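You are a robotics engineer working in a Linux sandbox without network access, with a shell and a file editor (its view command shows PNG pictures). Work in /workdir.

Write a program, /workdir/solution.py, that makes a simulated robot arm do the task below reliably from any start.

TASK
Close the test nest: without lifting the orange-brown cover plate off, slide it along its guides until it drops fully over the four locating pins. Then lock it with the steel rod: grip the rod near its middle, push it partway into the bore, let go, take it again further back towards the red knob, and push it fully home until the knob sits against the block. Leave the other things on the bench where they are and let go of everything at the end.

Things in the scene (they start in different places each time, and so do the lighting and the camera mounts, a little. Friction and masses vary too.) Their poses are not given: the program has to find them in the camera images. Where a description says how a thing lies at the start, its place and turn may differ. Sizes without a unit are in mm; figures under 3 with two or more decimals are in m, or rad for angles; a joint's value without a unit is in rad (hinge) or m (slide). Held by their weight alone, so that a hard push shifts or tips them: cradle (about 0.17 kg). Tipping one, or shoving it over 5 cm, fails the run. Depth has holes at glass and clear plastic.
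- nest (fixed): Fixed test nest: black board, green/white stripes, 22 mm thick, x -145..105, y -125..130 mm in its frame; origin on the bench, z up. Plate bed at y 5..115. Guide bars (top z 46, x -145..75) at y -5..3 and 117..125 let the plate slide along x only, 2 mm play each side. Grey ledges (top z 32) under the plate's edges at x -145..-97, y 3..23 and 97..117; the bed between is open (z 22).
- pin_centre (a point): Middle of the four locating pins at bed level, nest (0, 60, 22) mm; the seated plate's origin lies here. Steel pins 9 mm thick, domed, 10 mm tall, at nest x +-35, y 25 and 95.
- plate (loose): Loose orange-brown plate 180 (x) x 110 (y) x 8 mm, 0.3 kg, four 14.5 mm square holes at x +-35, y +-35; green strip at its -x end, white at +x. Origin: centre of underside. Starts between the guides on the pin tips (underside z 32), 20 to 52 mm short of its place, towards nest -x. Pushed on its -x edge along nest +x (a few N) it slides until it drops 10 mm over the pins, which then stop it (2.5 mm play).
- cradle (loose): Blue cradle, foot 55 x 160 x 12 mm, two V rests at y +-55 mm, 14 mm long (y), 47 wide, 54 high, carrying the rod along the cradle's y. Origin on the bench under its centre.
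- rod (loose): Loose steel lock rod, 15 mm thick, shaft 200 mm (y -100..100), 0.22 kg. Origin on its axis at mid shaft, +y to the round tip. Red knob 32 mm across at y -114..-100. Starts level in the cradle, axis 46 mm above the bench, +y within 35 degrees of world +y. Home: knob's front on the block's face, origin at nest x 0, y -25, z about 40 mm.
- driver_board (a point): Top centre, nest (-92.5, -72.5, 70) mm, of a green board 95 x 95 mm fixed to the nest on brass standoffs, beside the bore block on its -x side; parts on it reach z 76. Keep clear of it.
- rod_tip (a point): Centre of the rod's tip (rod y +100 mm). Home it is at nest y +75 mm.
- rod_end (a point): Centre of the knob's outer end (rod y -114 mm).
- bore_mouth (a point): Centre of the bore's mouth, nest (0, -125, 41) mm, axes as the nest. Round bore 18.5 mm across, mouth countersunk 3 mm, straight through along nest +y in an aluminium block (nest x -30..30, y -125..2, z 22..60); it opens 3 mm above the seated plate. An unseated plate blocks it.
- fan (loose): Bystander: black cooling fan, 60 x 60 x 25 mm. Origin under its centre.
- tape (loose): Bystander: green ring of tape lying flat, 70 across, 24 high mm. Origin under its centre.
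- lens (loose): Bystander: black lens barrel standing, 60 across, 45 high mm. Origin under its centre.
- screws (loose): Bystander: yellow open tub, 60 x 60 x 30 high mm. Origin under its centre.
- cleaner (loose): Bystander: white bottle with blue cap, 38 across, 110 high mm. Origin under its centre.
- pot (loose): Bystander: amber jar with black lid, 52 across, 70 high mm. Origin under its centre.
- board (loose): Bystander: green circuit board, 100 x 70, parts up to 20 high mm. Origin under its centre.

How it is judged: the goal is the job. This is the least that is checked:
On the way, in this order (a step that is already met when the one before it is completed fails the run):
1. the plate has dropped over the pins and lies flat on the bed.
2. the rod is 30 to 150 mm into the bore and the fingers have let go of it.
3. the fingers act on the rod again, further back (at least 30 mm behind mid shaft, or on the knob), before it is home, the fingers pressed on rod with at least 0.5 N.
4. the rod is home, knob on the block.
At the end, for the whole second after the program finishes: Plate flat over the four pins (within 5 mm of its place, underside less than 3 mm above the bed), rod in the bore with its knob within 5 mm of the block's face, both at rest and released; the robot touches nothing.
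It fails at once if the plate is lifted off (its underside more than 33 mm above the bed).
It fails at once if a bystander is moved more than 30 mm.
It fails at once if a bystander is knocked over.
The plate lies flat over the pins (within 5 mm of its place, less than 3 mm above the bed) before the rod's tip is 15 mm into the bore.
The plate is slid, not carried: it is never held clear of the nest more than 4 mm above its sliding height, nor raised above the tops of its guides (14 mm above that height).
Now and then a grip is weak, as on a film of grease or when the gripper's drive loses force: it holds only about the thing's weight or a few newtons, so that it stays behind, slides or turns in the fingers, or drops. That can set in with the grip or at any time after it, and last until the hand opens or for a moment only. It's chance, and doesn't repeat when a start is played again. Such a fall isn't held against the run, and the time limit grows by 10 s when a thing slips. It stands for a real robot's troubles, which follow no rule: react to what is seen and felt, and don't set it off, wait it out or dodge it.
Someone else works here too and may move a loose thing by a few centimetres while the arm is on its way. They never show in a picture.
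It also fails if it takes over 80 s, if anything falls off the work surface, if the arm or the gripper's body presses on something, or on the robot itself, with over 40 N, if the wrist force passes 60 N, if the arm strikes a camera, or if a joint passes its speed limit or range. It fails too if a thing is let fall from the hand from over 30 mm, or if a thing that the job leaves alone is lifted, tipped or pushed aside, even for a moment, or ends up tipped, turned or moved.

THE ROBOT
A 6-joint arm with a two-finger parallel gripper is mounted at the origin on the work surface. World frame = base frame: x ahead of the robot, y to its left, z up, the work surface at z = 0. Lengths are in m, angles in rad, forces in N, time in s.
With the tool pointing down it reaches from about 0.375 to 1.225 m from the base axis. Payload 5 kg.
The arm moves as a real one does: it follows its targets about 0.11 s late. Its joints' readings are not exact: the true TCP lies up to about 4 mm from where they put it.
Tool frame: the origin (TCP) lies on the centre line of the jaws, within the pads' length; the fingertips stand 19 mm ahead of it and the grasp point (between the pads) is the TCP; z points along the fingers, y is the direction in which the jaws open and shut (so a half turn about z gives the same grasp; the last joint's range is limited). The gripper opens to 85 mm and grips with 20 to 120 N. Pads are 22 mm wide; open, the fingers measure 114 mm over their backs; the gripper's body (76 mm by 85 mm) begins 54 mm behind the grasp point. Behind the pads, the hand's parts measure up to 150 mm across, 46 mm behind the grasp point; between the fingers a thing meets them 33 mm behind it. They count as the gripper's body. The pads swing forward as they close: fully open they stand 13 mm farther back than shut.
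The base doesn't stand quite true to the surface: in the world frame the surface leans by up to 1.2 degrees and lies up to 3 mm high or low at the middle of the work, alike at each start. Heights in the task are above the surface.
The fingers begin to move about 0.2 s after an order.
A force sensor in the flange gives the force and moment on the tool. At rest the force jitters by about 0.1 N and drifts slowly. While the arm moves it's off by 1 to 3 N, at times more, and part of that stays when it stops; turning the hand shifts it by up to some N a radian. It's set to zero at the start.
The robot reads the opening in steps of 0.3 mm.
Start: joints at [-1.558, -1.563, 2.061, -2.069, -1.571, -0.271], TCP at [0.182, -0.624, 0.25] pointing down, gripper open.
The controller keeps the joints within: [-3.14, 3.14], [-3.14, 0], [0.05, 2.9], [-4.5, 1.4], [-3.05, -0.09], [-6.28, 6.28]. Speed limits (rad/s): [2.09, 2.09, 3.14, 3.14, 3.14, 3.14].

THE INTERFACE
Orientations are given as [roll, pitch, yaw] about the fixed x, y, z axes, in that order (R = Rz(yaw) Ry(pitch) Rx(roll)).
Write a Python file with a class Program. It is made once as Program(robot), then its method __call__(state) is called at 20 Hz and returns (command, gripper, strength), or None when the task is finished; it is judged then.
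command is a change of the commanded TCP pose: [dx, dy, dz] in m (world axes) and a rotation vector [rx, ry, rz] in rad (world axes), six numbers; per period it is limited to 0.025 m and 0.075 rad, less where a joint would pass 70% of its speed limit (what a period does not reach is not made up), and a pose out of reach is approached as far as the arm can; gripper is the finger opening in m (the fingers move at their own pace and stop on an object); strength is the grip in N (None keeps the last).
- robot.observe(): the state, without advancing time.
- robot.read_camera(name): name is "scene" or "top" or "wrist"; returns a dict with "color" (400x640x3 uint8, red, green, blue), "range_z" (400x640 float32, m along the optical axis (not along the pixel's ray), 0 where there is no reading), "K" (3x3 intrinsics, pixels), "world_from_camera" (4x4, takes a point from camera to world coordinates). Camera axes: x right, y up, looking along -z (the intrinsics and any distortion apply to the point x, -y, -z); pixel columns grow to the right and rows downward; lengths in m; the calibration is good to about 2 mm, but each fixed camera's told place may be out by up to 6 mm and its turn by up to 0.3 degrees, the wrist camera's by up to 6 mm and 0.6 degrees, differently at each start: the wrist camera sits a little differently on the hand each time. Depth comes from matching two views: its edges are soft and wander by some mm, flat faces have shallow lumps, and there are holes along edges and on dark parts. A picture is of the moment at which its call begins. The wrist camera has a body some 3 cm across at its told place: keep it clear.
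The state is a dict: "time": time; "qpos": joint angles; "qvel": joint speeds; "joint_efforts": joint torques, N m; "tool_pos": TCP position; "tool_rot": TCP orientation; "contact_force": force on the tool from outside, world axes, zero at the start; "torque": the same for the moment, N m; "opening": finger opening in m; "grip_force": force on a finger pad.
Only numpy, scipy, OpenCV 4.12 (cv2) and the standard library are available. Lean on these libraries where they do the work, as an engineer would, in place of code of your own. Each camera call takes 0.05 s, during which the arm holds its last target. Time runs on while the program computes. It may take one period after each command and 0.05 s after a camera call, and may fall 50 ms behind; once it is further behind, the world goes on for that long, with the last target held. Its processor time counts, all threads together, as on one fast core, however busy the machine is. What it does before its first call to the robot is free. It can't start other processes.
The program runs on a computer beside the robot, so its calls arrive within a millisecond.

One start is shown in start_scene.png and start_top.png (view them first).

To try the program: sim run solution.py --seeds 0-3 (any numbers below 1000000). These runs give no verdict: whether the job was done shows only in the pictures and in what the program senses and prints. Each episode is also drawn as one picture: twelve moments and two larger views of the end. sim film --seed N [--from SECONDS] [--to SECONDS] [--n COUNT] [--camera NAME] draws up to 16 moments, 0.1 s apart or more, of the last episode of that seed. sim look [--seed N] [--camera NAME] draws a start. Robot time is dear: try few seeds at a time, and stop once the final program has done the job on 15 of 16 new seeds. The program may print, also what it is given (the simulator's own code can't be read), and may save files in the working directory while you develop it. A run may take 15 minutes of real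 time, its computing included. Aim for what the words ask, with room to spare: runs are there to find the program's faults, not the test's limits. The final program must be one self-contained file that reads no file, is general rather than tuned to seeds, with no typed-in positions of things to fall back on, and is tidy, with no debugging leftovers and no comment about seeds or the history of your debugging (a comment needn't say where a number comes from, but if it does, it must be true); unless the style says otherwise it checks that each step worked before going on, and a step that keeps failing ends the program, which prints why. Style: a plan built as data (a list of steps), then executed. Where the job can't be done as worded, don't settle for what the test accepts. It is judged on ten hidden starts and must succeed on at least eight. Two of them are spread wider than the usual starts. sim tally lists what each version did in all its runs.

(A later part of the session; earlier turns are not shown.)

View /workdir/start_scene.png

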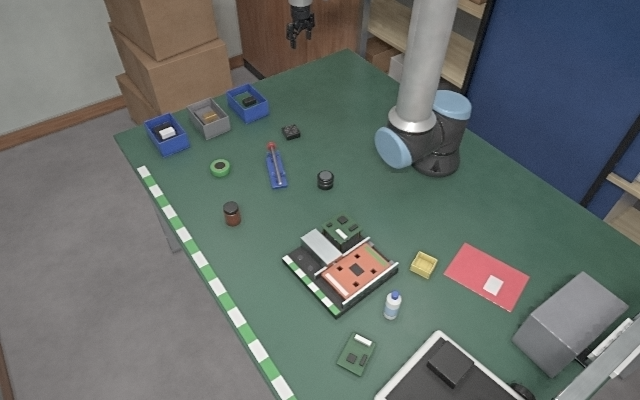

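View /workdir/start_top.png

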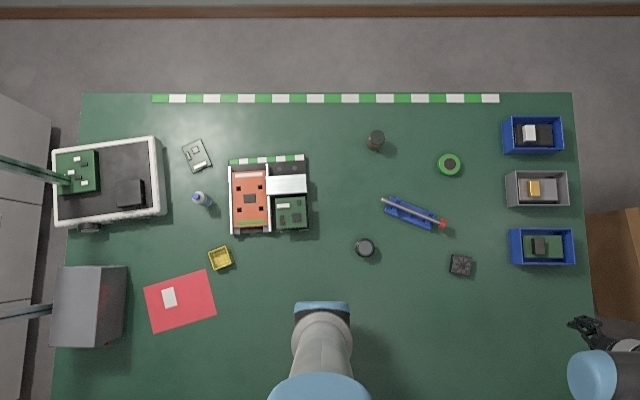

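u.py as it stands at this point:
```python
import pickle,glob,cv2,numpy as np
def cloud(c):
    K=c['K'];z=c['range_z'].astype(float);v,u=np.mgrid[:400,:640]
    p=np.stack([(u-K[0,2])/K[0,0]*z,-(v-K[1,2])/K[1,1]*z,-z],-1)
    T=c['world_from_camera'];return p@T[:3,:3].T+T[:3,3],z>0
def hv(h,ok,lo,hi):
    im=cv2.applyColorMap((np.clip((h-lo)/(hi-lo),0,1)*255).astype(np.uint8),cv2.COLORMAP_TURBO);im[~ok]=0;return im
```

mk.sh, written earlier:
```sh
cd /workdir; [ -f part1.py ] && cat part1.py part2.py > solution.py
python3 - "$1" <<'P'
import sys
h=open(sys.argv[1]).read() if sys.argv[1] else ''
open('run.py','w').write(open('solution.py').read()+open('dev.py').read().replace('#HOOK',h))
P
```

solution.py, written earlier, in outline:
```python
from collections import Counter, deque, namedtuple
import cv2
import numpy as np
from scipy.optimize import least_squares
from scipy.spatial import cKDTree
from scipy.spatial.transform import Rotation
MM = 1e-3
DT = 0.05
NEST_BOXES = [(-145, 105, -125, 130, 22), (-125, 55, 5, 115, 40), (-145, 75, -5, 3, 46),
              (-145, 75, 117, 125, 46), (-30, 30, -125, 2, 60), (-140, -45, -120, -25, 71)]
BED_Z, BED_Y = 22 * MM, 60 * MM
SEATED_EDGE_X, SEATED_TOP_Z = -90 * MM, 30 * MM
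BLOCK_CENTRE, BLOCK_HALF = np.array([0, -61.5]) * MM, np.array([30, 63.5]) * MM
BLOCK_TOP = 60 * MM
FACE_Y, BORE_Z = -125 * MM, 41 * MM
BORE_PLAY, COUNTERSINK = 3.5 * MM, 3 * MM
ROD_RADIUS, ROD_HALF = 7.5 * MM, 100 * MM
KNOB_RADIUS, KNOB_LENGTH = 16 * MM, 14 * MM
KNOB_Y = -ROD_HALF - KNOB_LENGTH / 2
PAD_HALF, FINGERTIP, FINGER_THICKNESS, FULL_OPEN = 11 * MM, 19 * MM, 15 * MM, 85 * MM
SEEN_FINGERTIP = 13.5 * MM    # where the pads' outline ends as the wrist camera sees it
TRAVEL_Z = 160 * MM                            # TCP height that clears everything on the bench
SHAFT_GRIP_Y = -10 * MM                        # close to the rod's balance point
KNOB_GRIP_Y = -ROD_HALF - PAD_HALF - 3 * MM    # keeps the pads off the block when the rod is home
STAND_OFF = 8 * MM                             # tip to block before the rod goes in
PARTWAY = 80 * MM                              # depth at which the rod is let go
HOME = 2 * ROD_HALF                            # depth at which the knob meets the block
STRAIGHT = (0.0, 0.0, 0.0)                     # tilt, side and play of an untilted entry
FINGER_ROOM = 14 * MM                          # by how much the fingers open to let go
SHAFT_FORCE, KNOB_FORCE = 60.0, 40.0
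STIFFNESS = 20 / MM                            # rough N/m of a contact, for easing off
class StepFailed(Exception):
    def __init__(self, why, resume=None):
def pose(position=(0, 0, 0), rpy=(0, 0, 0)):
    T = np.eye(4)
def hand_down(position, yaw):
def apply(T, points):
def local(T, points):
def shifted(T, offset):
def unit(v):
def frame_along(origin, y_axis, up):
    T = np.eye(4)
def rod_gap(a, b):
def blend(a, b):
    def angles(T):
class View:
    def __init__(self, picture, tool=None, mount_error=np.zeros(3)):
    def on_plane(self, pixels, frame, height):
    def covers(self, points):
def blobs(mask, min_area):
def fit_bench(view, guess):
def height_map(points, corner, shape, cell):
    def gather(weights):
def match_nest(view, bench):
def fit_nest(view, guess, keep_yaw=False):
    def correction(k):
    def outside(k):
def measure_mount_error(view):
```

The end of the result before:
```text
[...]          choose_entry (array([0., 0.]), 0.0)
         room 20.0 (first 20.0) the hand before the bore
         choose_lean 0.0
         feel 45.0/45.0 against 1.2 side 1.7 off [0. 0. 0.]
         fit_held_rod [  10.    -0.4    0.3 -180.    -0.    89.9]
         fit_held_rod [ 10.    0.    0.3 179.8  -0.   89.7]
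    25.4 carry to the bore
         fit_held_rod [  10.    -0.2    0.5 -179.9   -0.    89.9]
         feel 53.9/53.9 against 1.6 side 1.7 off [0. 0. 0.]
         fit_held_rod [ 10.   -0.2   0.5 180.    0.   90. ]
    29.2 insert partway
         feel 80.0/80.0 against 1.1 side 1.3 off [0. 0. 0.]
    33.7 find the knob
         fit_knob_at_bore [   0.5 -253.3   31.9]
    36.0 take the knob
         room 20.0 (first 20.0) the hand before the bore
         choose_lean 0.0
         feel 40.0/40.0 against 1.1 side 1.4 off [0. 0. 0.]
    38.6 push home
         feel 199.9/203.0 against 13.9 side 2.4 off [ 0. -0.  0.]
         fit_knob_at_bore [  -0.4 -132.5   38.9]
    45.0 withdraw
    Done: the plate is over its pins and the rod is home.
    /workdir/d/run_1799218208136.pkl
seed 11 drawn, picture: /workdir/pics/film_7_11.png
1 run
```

```bash
cd /workdir; sim film --seed 147 --from 28 --to 46 --n 12 --camera wrist;  sim film --seed 11 --from 26 --to 32 --n 8 --camera scene
```

View /workdir/pics/film_6_147.png

View /workdir/pics/film_7_11.png

```text
picture: /workdir/pics/part_1_147.png
picture: /workdir/pics/part_2_11.png
```

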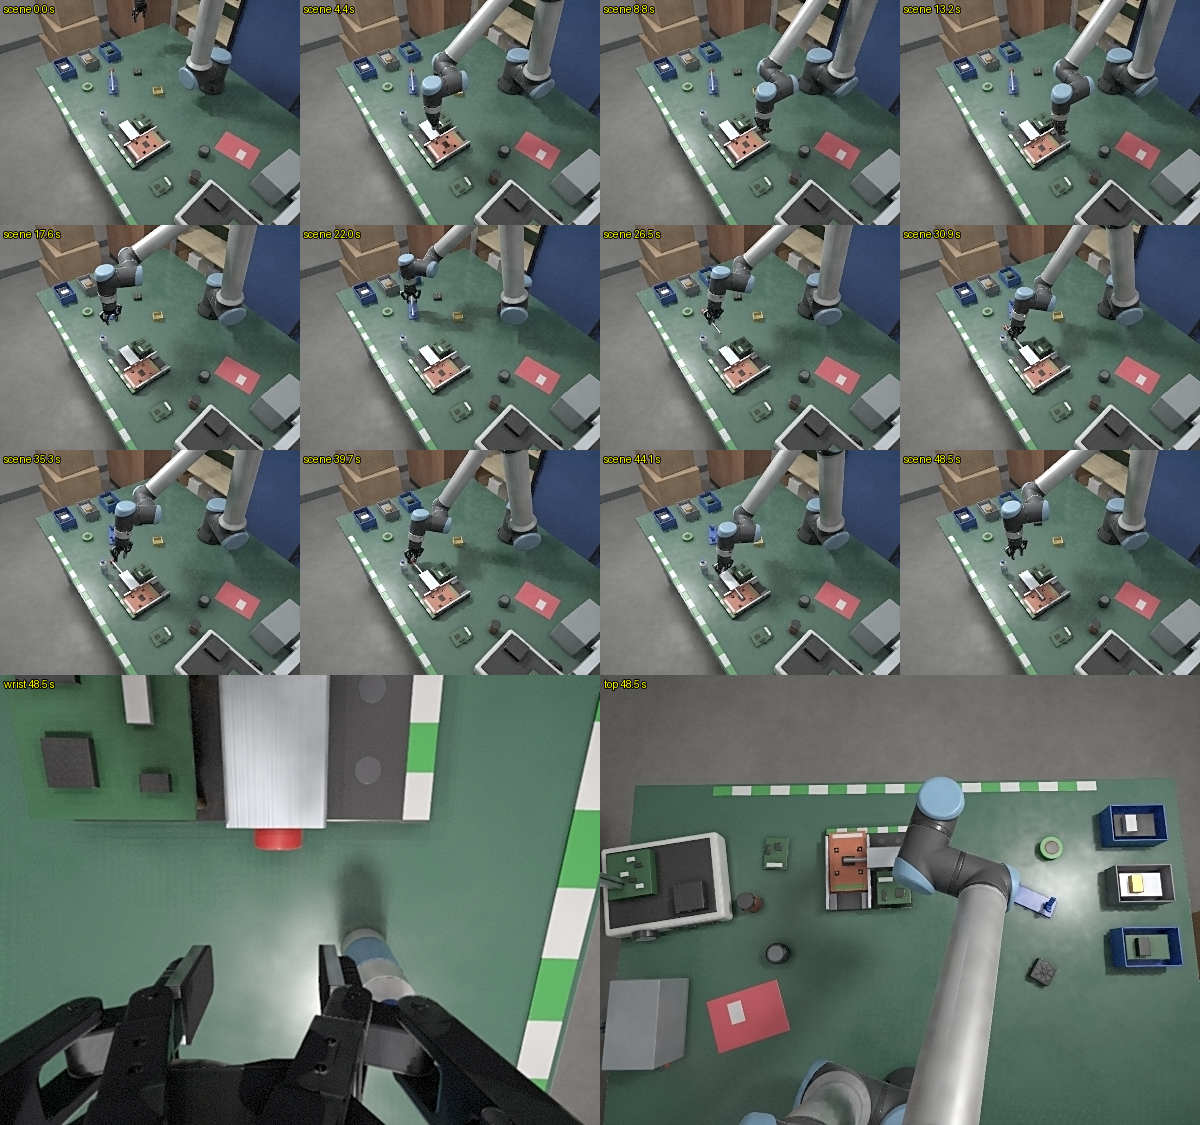

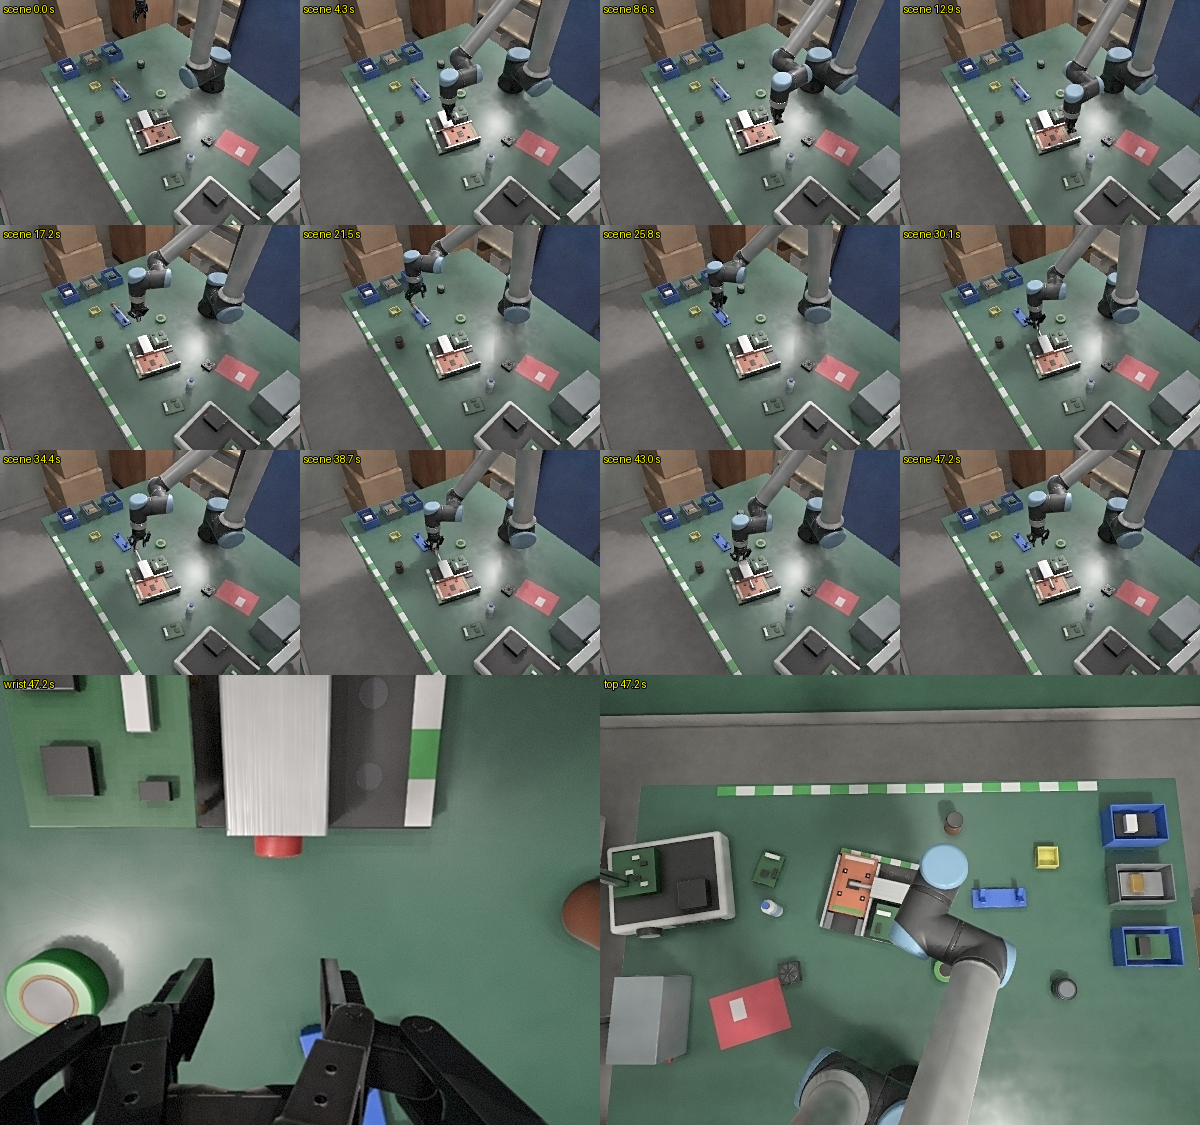

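```bash
cd /workdir; cat > map.py <<'E'
from u import *
import solution as S,sys
ims=[]
for f in sys.argv[1:]:
    R=pickle.load(open(f,'rb'));t=S.local(R['nest'],R['things'])*1000;t=t[np.argsort(t[:,2])]
    im=np.zeros((600,800,3),'u1');u=(-(t[:,1]+100)*2).astype(int);v=(300-t[:,0]*2).astype(int);m=(u>=0)&(u<800)&(v>=0)&(v<600)
    im[v[m],u[m]]=hv(t[m,2][None],np.ones((1,m.sum()),bool),0,110)[0]
    cv2.rectangle(im,(50,268),(50+444,332),(255,255,255));ims.append(im)
cv2.imwrite('m.png',np.hstack(ims))
E
bash mk.sh ""; sim run run.py --seeds 139
cat > h_fail.py <<'E'
_c=Job.carry_to_bore;_n=[0]
def _carry(job):
    yield from _c(job)
    _n[0]+=1
    if _n[0]==1: raise StepFailed('TEST')
PLAN=[s._replace(action=_carry) if s.action is _c else s for s in PLAN]
E
bash mk.sh h_fail.py; sim run run.py --seeds 2; python3 map.py $(ls d/run* | tail -3 | head -2)
```

View /workdir/m.png

```text
seed 139: ran (44.01 s, 0.41 s of it while the program computed)
  peaks (forces smoothed over 0.04 s; joint_speed as a share of its limit): {'wrist_N': 12.62, 'joint_speed': 0.53}
  printed:
    0.0 survey the bench
    0.0 measure the nest
         measure_mount_error [-3.  -0.8 -1. ]
         fit_nest [680.9  44.2  -1.6   0.    0.5 -12.3]
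    3.5 slide the plate
         measure_plate [-111.2   40.2]
         feel 22.0/22.0 against 0.7 side 1.0 off [0. 0. 0.]
         feel -88.5/-88.5 against 1.9 side 1.1 off [0. 0. 0.]
         measure_plate [-88.2  30.2]
    10.3 sight the bore
         fit_nest [682.9  45.3  -0.3   0.7  -0.2 -12.3]
    13.5 survey the lane
    15.1 find the rod
         fit_rod [ 644.6 -285.5   42.3    0.6   -0.   -25.7]
         fit_rod [ 644.6 -285.8   42.4    0.6   -0.   -25.7]
    17.1 take the shaft
         room 12.7 (first 12.7) the fingers beside the rod
         room 10.0 (first 6.2) the rod on its way into the bore
         choose_entry (array([  3., -45.]), 0.0014000000000000002)
         room 13.2 (first 13.2) the hand before the bore
         choose_lean 0.0
         feel 45.0/45.0 against 1.1 side 1.4 off [0. 0. 0.]
         fit_held_rod [  10.    -0.4    0.2 -180.     0.    90. ]
         fit_held_rod [ 10.   -0.    0.3 180.    0.   90. ]
    20.9 carry to the bore
         fit_held_rod [ 10.   -0.1   0.3 180.    0.   90. ]
         feel 51.0/51.0 against 1.1 side 0.8 off [0. 0. 0.]
         fit_held_rod [  10.     0.1    0.3 -180.     0.    89.8]
    24.5 insert partway
         feel 80.0/80.0 against 1.7 side 1.5 off [0. 0. 0.]
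    30.5 find the knob
         fit_knob_at_bore [   1.2 -253.    31.9]
    32.8 take the knob
         room 5.4 (first 5.4) the hand before the bore
         choose_lean 0.0
         feel 40.0/40.0 against 1.0 side 0.9 off [0. 0. 0.]
    35.4 push home
         feel 199.9/203.0 against 13.4 side 2.5 off [ 0. -0.  0.]
         fit_knob_at_bore [  -0.1 -132.2   38.8]
    41.8 withdraw
    Done: the plate is over its pins and the rod is home.
    /workdir/d/run_1799218256424.pkl
seed 139 drawn, picture: /workdir/pics/film_8_139.png
1 run
seed 2: ran (58.48 s, 0.42 s of it while the program computed)
  peaks (forces smoothed over 0.04 s; joint_speed as a share of its limit): {'wrist_N': 14.86, 'joint_speed': 0.55}
  printed:
    0.0 survey the bench
    0.0 measure the nest
         measure_mount_error [-4.5  1.7  1.3]
         fit_nest [559.   61.2  -2.3   0.4   0.5 -12.1]
    3.4 slide the plate
         measure_plate [-122.9   40.2]
         feel 22.0/22.0 against 0.9 side 1.5 off [0. 0. 0.]
         feel -88.5/-88.5 against 1.5 side 1.5 off [0. 0. 0.]
         measure_plate [-88.3  30.2]
    10.5 sight the bore
         fit_nest [561.6  62.   -1.1   0.7   0.1 -12.1]
    13.7 survey the lane
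    15.3 find the rod
         fit_rod [ 411.4 -335.5   40.8    0.7    0.3  -24.3]
         fit_rod [ 411.5 -336.3   41.1    0.7    0.3  -24.4]
    17.5 take the shaft
         room 12.8 (first 12.8) the fingers beside the rod
         room 18.7 (first 18.7) the rod on its way into the bore
         choose_entry (array([0., 0.]), 0.0)
         room 20.0 (first 20.0) the hand before the bore
         choose_lean 0.0
         feel 45.0/45.0 against 0.4 side 0.9 off [0. 0. 0.]
         fit_held_rod [  10.    -0.3    0.1 -179.9   -0.    90. ]
         fit_held_rod [  10.     0.2    0.2 -179.9    0.    89.9]
    21.3 carry to the bore
         fit_held_rod [  10.     0.     0.3 -180.    -0.    90. ]
         feel 62.1/62.1 against 1.1 side 1.1 off [0. 0. 0.]
         fit_held_rod [  10.     0.1    0.4 -179.8    0.    90. ]
    'carry to the bore' failed: TEST
         feel 57.9/57.9 against 1.2 side 1.8 off [0. 0. 0.]
    30.4 find the rod
         fit_rod [ 412.  -335.1   40.9    0.8    0.3  -24.3]
         fit_rod [ 411.8 -336.4   41.1    0.7    0.3  -24.5]
    32.5 take the shaft
         room 12.9 (first 12.9) the fingers beside the rod
         room 20.0 (first 20.0) the rod on its way into the bore
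         choose_entry (array([0., 0.]), 0.0)
         room 20.0 (first 20.0) the hand before the bore
         choose_lean 0.0
         feel 45.0/45.0 against 1.3 side 1.6 off [0. 0. 0.]
         fit_held_rod [  10.    -0.3    0.2 -180.    -0.    89.9]
         fit_held_rod [  10.     0.     0.4 -179.9    0.    89.9]
    36.3 carry to the bore
         fit_held_rod [  10.     0.     0.4 -179.9    0.    90. ]
         feel 61.9/61.9 against 1.3 side 1.0 off [0. 0. 0.]
         fit_held_rod [  10.     0.2    0.4 -179.9   -0.    89.8]
    40.5 insert partway
         feel 80.0/80.0 against 1.8 side 1.3 off [0. 0. 0.]
    45.0 find the knob
         fit_knob_at_bore [   1.6 -252.8   32.2]
    47.3 take the knob
         room 20.0 (first 20.0) the hand before the bore
         choose_lean 0.0
         feel 40.0/40.0 against 1.0 side 1.5 off [0. 0. 0.]
    49.9 push home
         feel 199.3/203.0 against 15.1 side 2.9 off [ 0.  0. -0.]
         fit_knob_at_bore [   0.2 -132.8   38.7]
    56.3 withdraw
    Done: the plate is over its pins and the rod is home.
    /workdir/d/run_1799218297182.pkl
seed 2 drawn, picture: /workdir/pics/film_9_2.png
1 run
```

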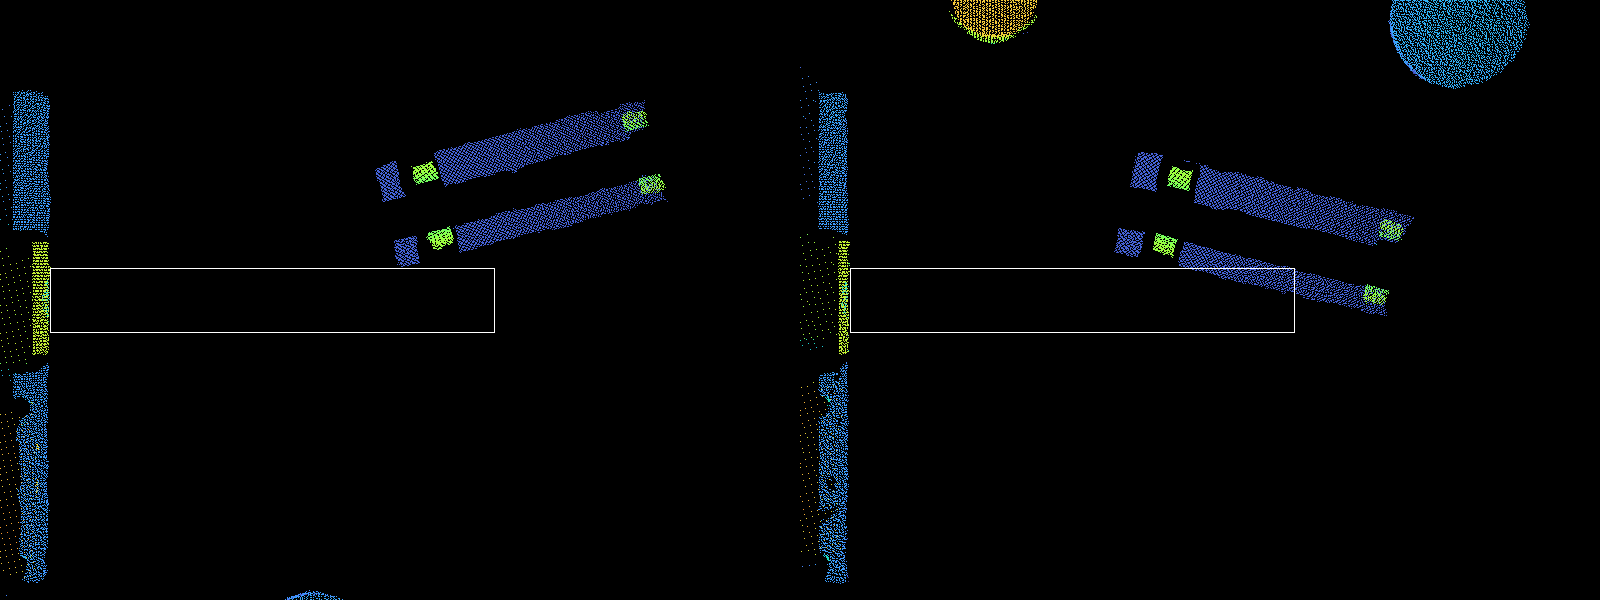

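```bash
cd /workdir; cat > h_drop.py <<'E'
_tick=Arm.tick;_s={'t':None}
def _tk(self):
    job=REC.get('job')
    if job is not None and job.held is not None and _s['t'] is None and REC['marks'][-1][0]=='insert partway':
        d=local(job.nest,apply(self.tool@job.held,(0,.1,0)))[1]-FACE_Y
        if d>DROP_AT: _s['t']=self.state['time'];self.opening=.03
    if _s['t'] and self.state['time']>_s['t']+.6 and self.opening==.03 and self.gripped_width: self.opening=0
    yield from _tick(self)
Arm.tick=_tk
E
(echo "DROP_AT=0.012"; cat h_drop.py) > h.py; bash mk.sh h.py; sim run run.py --seeds 4;  bash mk.sh h_fail.py; sim run run.py --seeds 7
```

```text
seed 4: ran (46.31 s, 0.41 s of it while the program computed)
  peaks (forces smoothed over 0.04 s; joint_speed as a share of its limit): {'wrist_N': 20.29, 'joint_speed': 0.55}
  printed:
    0.0 survey the bench
    0.0 measure the nest
         measure_mount_error [0.9 1.3 5.4]
         fit_nest [622.5 227.3  -0.2   0.6   0.7 -11.5]
    4.0 slide the plate
         measure_plate [-120.5   40.1]
         feel 22.0/22.0 against 0.8 side 1.0 off [0. 0. 0.]
         feel -88.5/-88.5 against 2.8 side 1.9 off [0. 0. 0.]
         measure_plate [-88.2  30.2]
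    10.9 sight the bore
         fit_nest [622.5 226.4  -0.    0.4   0.6 -11.5]
    14.1 survey the lane
    15.8 find the rod
         fit_rod [ 521.9 -367.1   41.7    0.6    0.5   -1.3]
         fit_rod [ 522.  -367.2   41.8    0.6    0.5   -1.3]
    18.4 take the shaft
         room 12.7 (first 12.7) the fingers beside the rod
         room 20.0 (first 20.0) the rod on its way into the bore
         choose_entry (array([0., 0.]), 0.0)
         room 20.0 (first 20.0) the hand before the bore
         choose_lean 0.0
         feel 45.0/45.0 against 1.5 side 1.1 off [0. 0. 0.]
         fit_held_rod [  10.     0.6    0.3 -179.9   -0.    89.9]
         fit_held_rod [  10.    -0.3    0.5 -179.9    0.    89.8]
    22.1 carry to the bore
         fit_held_rod [  10.    -0.2    0.6 -179.8    0.    89.8]
         feel 53.0/53.0 against 1.2 side 1.2 off [0. 0. 0.]
         fit_held_rod [  10.    -0.3    0.6 -179.8    0.    89.8]
    27.0 insert partway
         feel 76.1/80.0 against 16.8 side 13.2 off [ 0. -0.  3.]
    31.6 find the knob
         fit_knob_at_bore [  -0.2 -284.4   21.2]
    33.9 take the knob
         room 20.0 (first 20.0) the hand before the bore
         choose_lean 0.0
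         feel 40.0/40.0 against 0.6 side 1.3 off [0. 0. 0.]
    36.5 push home
         feel 199.8/203.0 against 13.2 side 2.8 off [-0.  0.  0.]
         fit_knob_at_bore [  -0.5 -132.2   38.8]
    44.1 withdraw
    Done: the plate is over its pins and the rod is home.
    /workdir/d/run_1799218344964.pkl
seed 4 drawn, picture: /workdir/pics/film_10_4.png
1 run
seed 7: ran (56.52 s, 0.47 s of it while the program computed)
  peaks (forces smoothed over 0.04 s; joint_speed as a share of its limit): {'wrist_N': 4.52, 'joint_speed': 0.56}
  printed:
    0.0 survey the bench
    0.0 measure the nest
         measure_mount_error [-0.2 -0.7 -1. ]
         fit_nest [568.9 168.4  -1.4   0.5   0.8  -7.9]
    3.8 slide the plate
         measure_plate [-131.2   40.2]
         feel 22.0/22.0 against 0.9 side 1.1 off [0. 0. 0.]
         feel -88.5/-88.5 against 2.2 side 1.5 off [0. 0. 0.]
         measure_plate [-88.8  30.2]
    11.1 sight the bore
         fit_nest [570.6 167.9  -1.3   0.3   0.3  -7.9]
    14.2 survey the lane
    15.9 find the rod
         fit_rod [ 503.6 -296.4   41.5    0.3    0.3  -14.9]
         fit_rod [ 503.7 -296.5   41.5    0.4    0.3  -15. ]
    18.2 take the shaft
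         room 12.8 (first 12.8) the fingers beside the rod
         room 20.0 (first 20.0) the rod on its way into the bore
         choose_entry (array([0., 0.]), 0.0)
         room 20.0 (first 20.0) the hand before the bore
         choose_lean 0.0
         feel 45.0/45.0 against 1.1 side 1.7 off [0. 0. 0.]
         fit_held_rod [  10.     0.3    0.1 -180.     0.    89.9]
         fit_held_rod [  10.    -0.2    0.3 -180.    -0.    89.9]
    22.0 carry to the bore
         fit_held_rod [  10.     0.1    0.3 -179.9    0.    89.6]
         feel 56.0/56.0 against 1.7 side 0.9 off [0. 0. 0.]
         fit_held_rod [  10.     0.     0.3 -179.9    0.    89.7]
    'carry to the bore' failed: TEST
         feel 18.9/18.9 against 0.4 side 0.9 off [0. 0. 0.]
    28.7 find the rod
         fit_rod [536.5 -72.5   8.6  -2.    0.3  -8. ]
         fit_rod [536.8 -72.3   8.6  -2.2   0.3  -8.3]
    30.9 take the shaft
         room 20.0 (first 20.0) the fingers beside the rod
         room 20.0 (first 20.0) the rod on its way into the bore
         choose_entry (array([0., 0.]), 0.0)
         room 20.0 (first 20.0) the hand before the bore
         choose_lean 0.0
         feel 45.0/45.0 against 1.2 side 1.3 off [0. 0. 0.]
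         fit_held_rod [ 10.    0.6  10.8 179.9  -0.   89.8]
         fit_held_rod [  10.    -0.    11.2 -180.    -0.    89.6]
    34.8 carry to the bore
         fit_held_rod [  10.    -0.1   11.2 -180.     0.    89.7]
         feel 53.7/53.7 against 1.6 side 1.4 off [0. 0. 0.]
         fit_held_rod [  10.     0.1   11.2 -179.9    0.    89.6]
    38.1 insert partway
         feel 80.0/80.0 against 2.2 side 1.6 off [0. 0. 0.]
    42.6 find the knob
         fit_knob_at_bore [   0.5 -252.9   31.3]
    44.9 take the knob
         room 20.0 (first 20.0) the hand before the bore
         choose_lean 0.0
         feel 40.0/40.0 against 1.9 side 1.2 off [0. 0. 0.]
    47.5 push home
         feel 203.0/203.0 against 3.8 side 2.4 off [0. 0. 0.]
         fit_knob_at_bore [  -0.1 -132.4   38.8]
    54.3 withdraw
    Done: the plate is over its pins and the rod is home.
    /workdir/d/run_1799218385545.pkl
seed 7 drawn, picture: /workdir/pics/film_11_7.png
1 run
```

View /workdir/pics/film_11_7.png

```bash
cd /workdir; sed -n '/^# -* the arm/,$p' solution.py; awk 'length>100{print FILENAME": "FNR": "length}' solution.py
```

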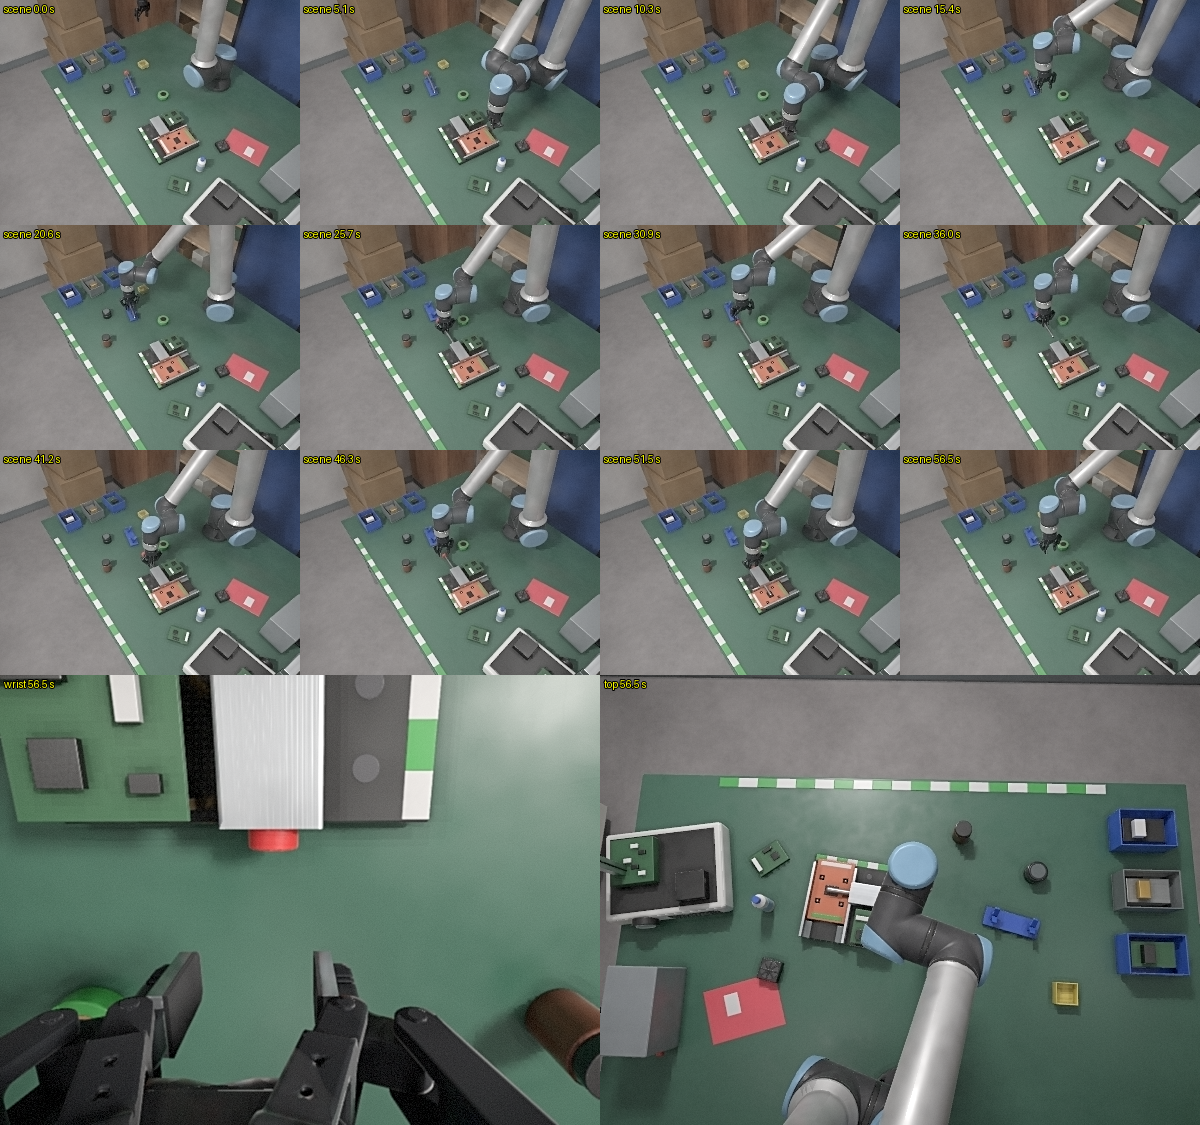

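```text
# ---------------------------------------------------------------- the arm

class Arm:
    """Motions are generators that set `target` and yield once per control period."""

    def __init__(self, robot, state):
        self.robot = robot
        self.forces = deque(maxlen=5)
        self.sense(state)
        self.target = self.tool
        self.opening, self.strength = FULL_OPEN, 40.0
        self.gripped_width = None
        self.mount_error = np.zeros(3)

    def sense(self, state):
        self.state = state
        self.tool = pose(state["tool_pos"], state["tool_rot"])
        self.forces.append(state["contact_force"] @ self.tool[:3, :3])

    def force(self, tare):
        """Force on the tool in world axes; the sensor's offset turns with the hand."""
        return self.tool[:3, :3] @ (np.mean(list(self.forces)[-2:], axis=0) - tare)

    def look(self):
        state = self.robot.observe()
        return View(self.robot.read_camera("wrist"), pose(state["tool_pos"], state["tool_rot"]),
                    self.mount_error)

    def tick(self):
        yield
        if self.gripped_width and self.state["opening"] < self.gripped_width - 6 * MM:
            self.gripped_width = None
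            raise StepFailed("the rod slipped out of the fingers")

    def wait(self, seconds):
        for _ in range(round(seconds / DT)):
            yield from self.tick()

    def move(self, goal, speed=0.28, settle=0.3):
        """Smooth move through free space at a mean `speed`; any real contact stops it."""
        path, turn = blend(self.target, goal)
        distance = np.linalg.norm(goal[:3, 3] - self.target[:3, 3])
        seconds = max(distance / speed, turn / 0.9, np.sqrt(distance / 0.2), 0.2)
        tare = np.mean(self.forces, axis=0)
        for s in np.linspace(0, 1, int(seconds / DT) + 2)[1:]:
            self.target = path(s * s * (3 - 2 * s))
            yield from self.tick()
            if np.linalg.norm(self.force(tare)) > 18 + 8 * turn:
                self.target = self.tool
                raise StepFailed("the hand met something on its way")
        yield from self.wait(settle)

    def rise(self, height, settle=0.0):
        """Straight up until the TCP is at least at world z = `height`."""
        lift = height - self.target[2, 3]
        if lift > 0:
            yield from self.move(shifted(self.target, (0, 0, lift)), settle=settle)

    def feel_along(self, path, start, end, direction, speed, limit, give_way=False):
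        """Follows path(s) at speed(s) until `end` or until `limit` N oppose `direction`.

        With `give_way` the hand yields to sideways forces. Returns how far s got.
        """
        tare = np.mean(self.forces, axis=0)
        s, offset, pace, dwell = start, np.zeros(3), 0.0, 0.25
        while dwell > 0:
            force = self.force(tare)
            against = -force @ direction
            sideways = force + against * direction
            size = np.linalg.norm(sideways)
            if against > limit or size > 30:
                lag = (self.target[:3, 3] - self.tool[:3, 3]) @ direction + against / STIFFNESS / 2
                self.target = shifted(self.target, -lag * direction)
                yield from self.wait(0.2)
                return s - lag
            if give_way and size > 2:
                offset += sideways / size * min(size - 2, 15) * 0.025 * MM
            ease = np.clip(1.3 - max(against / limit, size / 15), 0.25, 1)
            pace = min(pace + 0.25 * DT, speed(s) * ease, 8 * MM + 6 * (end - s))
            s = min(s + pace * DT, end)
            if s == end:
                dwell -= DT
            self.target = shifted(path(s), offset)
            yield from self.tick()
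        return end

    def feel_to(self, goal, speed, limit=8.0):
        """Straight, guarded move; returns by how much it fell short."""
        line = goal[:3, 3] - self.target[:3, 3]
        length = np.linalg.norm(line)
        path, _ = blend(self.target, goal)
        return length - (yield from self.feel_along(lambda s: path(s / length), 0, length,
                                                    line / length, lambda s: speed, limit))

    def fingers(self, opening):
        """Moves the fingers and waits until they stand still."""
        self.opening, self.gripped_width = opening, None
        yield from self.wait(0.35)
        for _ in range(30):
            before = self.state["opening"]
            yield from self.tick()
            if abs(self.state["opening"] - before) < 0.1 * MM:
                return

    def grip(self, width, strength):
        self.strength = strength
        yield from self.fingers(0.0)
        yield from self.wait(0.15)
        if abs(self.state["opening"] - width) > 4 * MM:
            raise StepFailed(f"the fingers stopped at {self.state['opening'] / MM:.0f} mm, "
                             f"not on the rod's {width / MM:.0f} mm")
        if self.state["grip_force"] < 0.5 * strength:
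            raise StepFailed("the grip is weak")
        self.gripped_width = self.state["opening"]


# ---------------------------------------------------------------- the job

class Job:
    """The steps, and what they have found out so far."""

    def __init__(self, arm):
        self.arm = arm
        self.parked = arm.target
        self.nest = self.rod = None    # where they were last seen
        self.bench = None              # the bench's plane where the rod lies
        self.things = None             # points on everything else that stands on the bench
        self.held = None               # the rod in the tool frame while its shaft is gripped
        self.entry = STRAIGHT          # tilt, side and play for rod_in_bore
        self.lean = 0.0                # of the hand about the rod, to pass a tall neighbour
        self.depth = None              # of the rod's tip in the bore

    def over_nest(self, x, y, z, yaw):
        return self.nest @ hand_down((x, y, z), yaw)

    def travel(self, goal):
        """Up, across and down to a pose above the things on the bench."""
        height = max(TRAVEL_Z, goal[2, 3])
        if np.linalg.norm(goal[:2, 3] - self.arm.target[:2, 3]) > 80 * MM:
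            yield from self.arm.rise(TRAVEL_Z)
            if height > goal[2, 3]:
                yield from self.arm.move(shifted(goal, (0, 0, height - goal[2, 3])), settle=0)
        else:
            yield from self.arm.rise(goal[2, 3] - 5 * MM)
        yield from self.arm.move(goal)

    def survey(self):
        """From the parked pose, with the top camera: roughly where everything is."""
        if self.arm.target is not self.parked:
            yield from self.travel(self.parked)
        view = View(self.arm.robot.read_camera("top"))
        bench = fit_bench(view, np.eye(4))
        nest = match_nest(view, bench)
        rod, _ = trace_rod(view, nest)
        if rod is None:
            raise StepFailed("the rod is nowhere to be seen")
        self.rod, self.bench = rod, bench
        self.things = without_rod(standing_things(view, bench, 16 * MM), rod, 10 * MM)
        if self.nest is None:
            self.nest = nest

    def measure_nest(self):
        """Calibrates the wrist camera on the shut fingers, then measures the nest with it."""
        arm = self.arm
        arm.opening, arm.mount_error = 0.0, np.zeros(3)
        yield from self.travel(self.over_nest(-45 * MM, -30 * MM, 170 * MM, 0))
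        error = measure_mount_error(arm.look())
        if np.linalg.norm(error) > 14 * MM:
            raise StepFailed("the fingers are not where the wrist camera should see them")
        arm.mount_error = error
        self.nest = fit_nest(arm.look(), self.nest)

    def look_at_plate(self):
        """Returns the nest frame levelled on the bench here, the plate's -x edge, and if it is seated."""
        yield from self.arm.move(self.over_nest(-135 * MM, BED_Y, 110 * MM, 0))
        view = self.arm.look()
        frame = fit_bench(view, self.nest)
        edge, top = measure_plate(view, frame)
        return frame, edge, top < SEATED_TOP_Z + 2.5 * MM and abs(edge - SEATED_EDGE_X) < 5 * MM

    def slide_plate(self):
        """Pushes the plate's edge with the shut fingers, low enough to follow it as it drops."""
        arm = self.arm
        arm.opening = 0.0
        frame, edge, seated = yield from self.look_at_plate()
        if seated:
            return

        def pads_at(x, above=0.0):
            return frame @ hand_down((x - PAD_HALF, BED_Y, BED_Z + 5 * MM + FINGERTIP + above), 0)

        start = edge - 7 * MM
        yield from arm.move(pads_at(start, 22 * MM))
        if (yield from arm.feel_to(pads_at(start), 30 * MM)) > 0:
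            raise StepFailed("the fingers could not get down behind the plate")
        end = yield from arm.feel_along(
            pads_at, start, SEATED_EDGE_X + 1.5 * MM, frame[:3, 0],
            lambda x: 30 * MM if x < SEATED_EDGE_X - 10 * MM else 10 * MM, limit=12.0)
        yield from arm.move(pads_at(end - 5 * MM), settle=0)
        yield from arm.move(pads_at(end - 8 * MM, 30 * MM), settle=0)
        _, _, seated = yield from self.look_at_plate()
        if not seated:
            raise StepFailed("the plate has not dropped over the pins")

    def lane_view(self, y):
        """Low, upright hand over the bore's line, with the fingertips above all its neighbours."""
        p = local(self.nest, self.things)
        tallest = p[np.hypot(p[:, 0], p[:, 1] - y) < 110 * MM, 2].max(initial=0)
        return self.over_nest(0, y, max(105 * MM, tallest + FINGERTIP + 12 * MM), np.pi / 2)

    def sight_bore(self):
        """Measures the block again, with the hand turned and placed as it will be with the rod."""
        yield from self.travel(self.lane_view(FACE_Y - 50 * MM))
        self.nest = fit_nest(self.arm.look(), self.nest, keep_yaw=True)

    def note_things(self, view):
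        """Replaces what was known of the things in the view; returns the bench's plane there."""
        bench = fit_bench(view, self.nest)
        self.things = np.vstack([self.things[~view.covers(self.things)],
                                 standing_things(view, bench, 6 * MM)])
        return bench

    def survey_lane(self):
        """Looks at what stands along the rod's way into the bore."""
        yield from self.arm.rise(TRAVEL_Z)
        self.arm.opening = FULL_OPEN
        yield from self.arm.move(self.over_nest(0, FACE_Y - 140 * MM, 220 * MM, np.pi / 2))
        self.note_things(self.arm.look())

    def rod_view(self, along, above):
        """Upright hand over the rod as last seen, with the knob in view between the fingers."""
        level = frame_along(self.rod[:3, 3], self.rod[:3, 1] * (1, 1, 0), (0, 0, 1))
        return level @ hand_down((0, along, above), np.pi / 2)

    def find_rod(self):
        """Looks from high up, then from close by until two looks in a row agree."""
        arm = self.arm
        arm.opening = FULL_OPEN
        yield from self.travel(self.rod_view(0, TRAVEL_Z + 20 * MM - self.rod[2, 3]))
        rod = fit_rod(arm.look(), self.nest)
        if rod is None:
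            yield from arm.move(self.rod_view(20 * MM, 300 * MM))
            rod = fit_rod(arm.look(), self.nest)
        if rod is None:
            yield from self.survey()
            rod = self.rod
        for _ in range(4):
            self.rod = rod
            yield from self.travel(self.rod_view(-35 * MM, max(95 * MM, 135 * MM - rod[2, 3])))
            view = arm.look()
            rod = fit_rod(view, self.nest)
            if rod is None:
                raise StepFailed("the rod is not where it was seen")
            if rod_gap(rod, self.rod) < 6 * MM:
                self.rod, self.bench = rod, self.note_things(view)
                self.things = without_rod(self.things, rod, 5 * MM)
                return
        raise StepFailed("the rod does not lie still")

    def take_shaft(self):
        """Grips the rod near its middle and draws it clear of whatever it lay on or in."""
        arm = self.arm
        hand, arm.opening = choose_shaft_grip(self.rod, self.bench, self.things)
        held = np.linalg.inv(hand) @ self.rod
        gauge = lane_gauge(self.nest, self.things)
        self.entry = choose_entry(gauge)
        self.lean = choose_lean(gauge, held, self.entry, -STAND_OFF, PARTWAY,
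                                2 * ROD_RADIUS + FINGER_ROOM)
        yield from arm.move(hand @ pose((0, 0, -45 * MM)))
        if (yield from arm.feel_to(hand, 50 * MM)) > 0:
            raise StepFailed("the fingers could not get down beside the rod")
        seen = fit_held_rod(arm.look(), held)
        if seen is None or rod_gap(seen, held) > 6 * MM:
            raise StepFailed("the rod is not between the fingers")
        yield from arm.grip(2 * ROD_RADIUS, SHAFT_FORCE)
        self.held = held
        x, y, z = local(self.nest, apply(self.rod, (0, ROD_HALF, 0)))
        if abs(x) < 10 * MM and y > FACE_Y - 2 * MM and z < BLOCK_TOP:
            yield from arm.feel_to(hand @ pose((FACE_Y - STAND_OFF - y, 0, 0)), 30 * MM, 20.0)
        yield from arm.move(shifted(arm.target, (0, 0, 20 * MM)), speed=0.04)
        self.check_held()

    def check_held(self):
        """Measures the rod in the hand anew and returns how far it has moved there."""
        seen = fit_held_rod(self.arm.look(), self.held)
        if seen is None:
            raise StepFailed("the rod has swung out of sight in the fingers")
        moved, self.held = rod_gap(seen, self.held), seen
        if abs(seen[2, 1]) > np.sin(np.radians(7)) or seen[2, 3] > FINGERTIP - 4 * MM:
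            raise StepFailed("the rod has turned or slid in the fingers")
        if self.arm.state["grip_force"] < 0.5 * SHAFT_FORCE:
            raise StepFailed("the grip has gone weak")
        return moved

    def hand_for(self, depth):
        return self.nest @ hand_at_bore(depth, self.held, self.entry, self.lean)

    def carry_over(self, goal):
        """Carries the rod to above the hand pose `goal`, no higher than the things on the way need."""
        arm = self.arm
        path, _ = blend(arm.target, goal)
        outline = np.vstack([apply(self.held, rod_outline()), hand_outline(2 * ROD_RADIUS)])
        poses = [path(s) for s in np.linspace(0, 1, 30)]
        swept = np.vstack([apply(T, outline) - (0, 0, T[2, 3]) for T in poses])
        gap, _ = cKDTree(swept[:, :2]).query(self.things[:, :2], distance_upper_bound=25 * MM)
        tallest = self.things[np.isfinite(gap), 2].max(initial=0)
        height = max(tallest - swept[:, 2].min(), goal[2, 3]) + 12 * MM
        yield from arm.rise(height)
        yield from arm.move(shifted(goal, (0, 0, height - goal[2, 3])), speed=0.18)

    def carry_to_bore(self):
        """Brings the rod's tip before the bore, correcting for how the rod sits in the fingers."""
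        arm = self.arm
        yield from self.carry_over(self.hand_for(-STAND_OFF))
        if self.check_held() > 2 * MM:
            height = arm.target[2, 3]
            goal = self.hand_for(-STAND_OFF)
            yield from arm.move(shifted(goal, (0, 0, max(height - goal[2, 3], 10 * MM))))
        if (yield from arm.feel_to(self.hand_for(-STAND_OFF), 50 * MM)) > 0:
            raise StepFailed("the rod met something on its way down to the bore")
        if self.check_held() > 2 * MM:
            raise StepFailed("the rod is sliding in the fingers")
        yield from arm.move(self.hand_for(-STAND_OFF), settle=0.2)

    def insert_partway(self):
        """Pushes the rod into the bore as far as the fingers have room, and lets go."""
        arm, path = self.arm, self.hand_for
        room = ROD_HALF - local(self.held, (0, 0, 0))[1] - PAD_HALF - 15 * MM
        self.depth = min(PARTWAY, room)
        careful_until = 50 * MM if self.entry[0] else 14 * MM
        depth = yield from arm.feel_along(
            path, -STAND_OFF, self.depth, self.nest[:3, 1],
            lambda d: 15 * MM if d < careful_until else 40 * MM, limit=15.0, give_way=True)
        if depth < 45 * MM:
            yield from arm.feel_along(lambda d: path(-d), -depth, STAND_OFF, -self.nest[:3, 1],
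                                      lambda d: 25 * MM, limit=25.0, give_way=True)
            raise StepFailed("the rod jams in the bore's mouth", resume="sight the bore")
        self.depth = depth
        yield from self.let_go()

    def let_go(self):
        """Opens the fingers and draws them up past the rod."""
        arm = self.arm
        if self.held is not None:
            self.rod, self.held = arm.tool @ self.held, None
        yield from arm.fingers(min(max(arm.state["opening"], 2 * ROD_RADIUS) + FINGER_ROOM, FULL_OPEN))
        yield from arm.move(arm.target @ pose((0, 0, -42 * MM)), settle=0)

    def look_at_knob(self, from_y):
        """Measures the knob and from it how the rod lies in the bore."""
        yield from self.travel(self.lane_view(from_y))
        knob = fit_knob_at_bore(self.arm.look(), self.nest)
        if knob is None:
            raise StepFailed("the knob is not in line with the bore")
        self.depth = knob[1] - KNOB_Y + ROD_HALF - FACE_Y
        pivot = np.array([0, FACE_Y + min(self.depth / 2, BLOCK_HALF[1]), BORE_Z])
        self.rod = self.nest @ frame_along(knob, pivot - knob, (0, 0, 1)) @ pose((0, -KNOB_Y, 0))

    def find_knob(self):
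        """Checks that the rod stays in the bore on its own."""
        self.arm.opening = 2 * KNOB_RADIUS + FINGER_ROOM
        knob_y = FACE_Y + self.depth - ROD_HALF + KNOB_Y
        yield from self.look_at_knob(knob_y - 30 * MM)
        if self.depth < 36 * MM:
            raise StepFailed("the rod is not far enough into the bore")

    def take_knob(self):
        """Grips the rear part of the knob."""
        arm = self.arm
        grip = hand_down((0, KNOB_GRIP_Y, 4 * MM), np.pi / 2)
        self.lean = choose_lean(lane_gauge(self.nest, self.things), np.linalg.inv(grip), STRAIGHT,
                                self.depth, HOME, arm.opening)
        lean = leaning(self.lean, local(self.nest, apply(self.rod, grip[:3, 3]))[1])
        hand = off_the_bench(self.rod @ lean @ grip, self.nest, arm.opening)
        self.rod = self.rod @ lean
        hover = hand @ pose((0, 0, -40 * MM))
        if self.lean:
            yield from arm.move(shifted(hover, (0, 0, arm.target[2, 3] - hover[2, 3])), settle=0)
        yield from arm.move(hover)
        if (yield from arm.feel_to(hand, 50 * MM)) > 0:
            raise StepFailed("the fingers could not get down beside the knob")
        yield from arm.grip(2 * KNOB_RADIUS, KNOB_FORCE)

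    def push_home(self):
        """Lifts the knob onto the bore's axis and pushes until the block stops it."""
        arm = self.arm
        held = np.linalg.inv(arm.target) @ self.rod

        def path(depth):
            return self.nest @ hand_at_bore(depth, held, lean=self.lean)

        yield from arm.move(path(self.depth), speed=0.02)
        yield from arm.feel_along(
            path, self.depth, HOME + 3 * MM, self.nest[:3, 1],
            lambda d: np.clip(4 * (HOME - 2 * MM - d), 6 * MM, 50 * MM), limit=10.0, give_way=True)
        yield from self.let_go()
        yield from self.look_at_knob(FACE_Y - 50 * MM)
        if self.depth < HOME - 2 * MM:
            raise StepFailed(f"the knob is {(HOME - self.depth) / MM:.0f} mm short of the block")

    def withdraw(self):
        yield from self.arm.rise(TRAVEL_Z, settle=0.3)

    def set_down(self):
        """Lays the held rod on the bench below if there is room, or else back where it was taken."""
        arm = self.arm
        rod = arm.target @ self.held
        x, y, _ = local(self.nest, rod[:3, 3])
        heading = unit((rod[:3, 1] @ self.nest[:3, :3]) * (1, 1, 0))
        droop = (KNOB_RADIUS - ROD_RADIUS) / (2 * ROD_HALF)
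        lying = self.nest @ frame_along((x, y - 10 * MM, (KNOB_RADIUS + ROD_RADIUS) / 2),
                                        heading - (0, 0, droop), (0, 0, 1))
        gauge = clearance_gauge(self.things, self.nest, lying[:3, 3], 160 * MM)
        outline = np.vstack([rod_outline(), local(self.held, fingertip_outline(40 * MM))])
        if gauge(apply(lying, outline)) > 10 * MM:
            goal = off_the_bench(lying @ np.linalg.inv(self.held), self.nest, 2 * ROD_RADIUS)
        else:
            goal = self.rod @ np.linalg.inv(self.held)
        if np.linalg.norm(goal[:2, 3] - arm.target[:2, 3]) > 30 * MM:
            yield from self.carry_over(goal)
        else:
            yield from arm.move(shifted(goal, (0, 0, max(arm.target[2, 3] - goal[2, 3], 5 * MM))))
        yield from arm.feel_to(goal, 40 * MM, limit=6.0)

    def free_hand(self):
        """After a failed step: puts down what is still held and gets the fingers out of the way."""
        if self.held is not None and self.arm.gripped_width:
            try:
                yield from self.set_down()
            except StepFailed:
                if self.arm.gripped_width:
                    raise
        yield from self.let_go()


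Step = namedtuple("Step", "name action back_to")

PLAN = [
    Step("survey the bench", Job.survey, back_to="survey the bench"),
    Step("measure the nest", Job.measure_nest, back_to="measure the nest"),
    Step("slide the plate", Job.slide_plate, back_to="slide the plate"),
    Step("sight the bore", Job.sight_bore, back_to="sight the bore"),
    Step("survey the lane", Job.survey_lane, back_to="survey the lane"),
    Step("find the rod", Job.find_rod, back_to="find the rod"),
    Step("take the shaft", Job.take_shaft, back_to="find the rod"),
    Step("carry to the bore", Job.carry_to_bore, back_to="find the rod"),
    Step("insert partway", Job.insert_partway, back_to="find the knob"),
    Step("find the knob", Job.find_knob, back_to="find the rod"),
    Step("take the knob", Job.take_knob, back_to="find the knob"),
    Step("push home", Job.push_home, back_to="find the knob"),
    Step("withdraw", Job.withdraw, back_to="withdraw"),
]
MAX_TRIES = 4


def execute(plan, job):
    names = [step.name for step in plan]
    failures = Counter()
    index = 0
    while index < len(plan):
        step = plan[index]
        try:
            yield from step.action(job)
            index += 1
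            continue
        except StepFailed as failure:
            print(f"'{step.name}' failed: {failure}")
            index = names.index(failure.resume or step.back_to)
        failures[step.name] += 1
        try:
            yield from job.free_hand()
        except StepFailed as failure:
            print(f"Stopped: could not free the hand: {failure}")
            return
        if failures[step.name] == MAX_TRIES:
            print(f"Stopped: '{step.name}' failed {MAX_TRIES} times.")
            return
    print("Done: the plate is over its pins and the rod is home.")


class Program:
    def __init__(self, robot):
        self.arm = Arm(robot, robot.observe())
        self.sent = self.arm.target
        self.steps = execute(PLAN, Job(self.arm))

    def __call__(self, state):
        arm = self.arm
        arm.sense(state)
        try:
            next(self.steps)
        except StopIteration:
            return None
        turn = Rotation.from_matrix(arm.target[:3, :3] @ self.sent[:3, :3].T).as_rotvec()
        command = np.concatenate([arm.target[:3, 3] - self.sent[:3, 3], turn])
        self.sent = arm.target
        return command, arm.opening, arm.strength
solution.py: 451: 103
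solution.py: 531: 102
solution.py: 708: 106
solution.py: 833: 103
solution.py: 880: 103
solution.py: 939: 101
```

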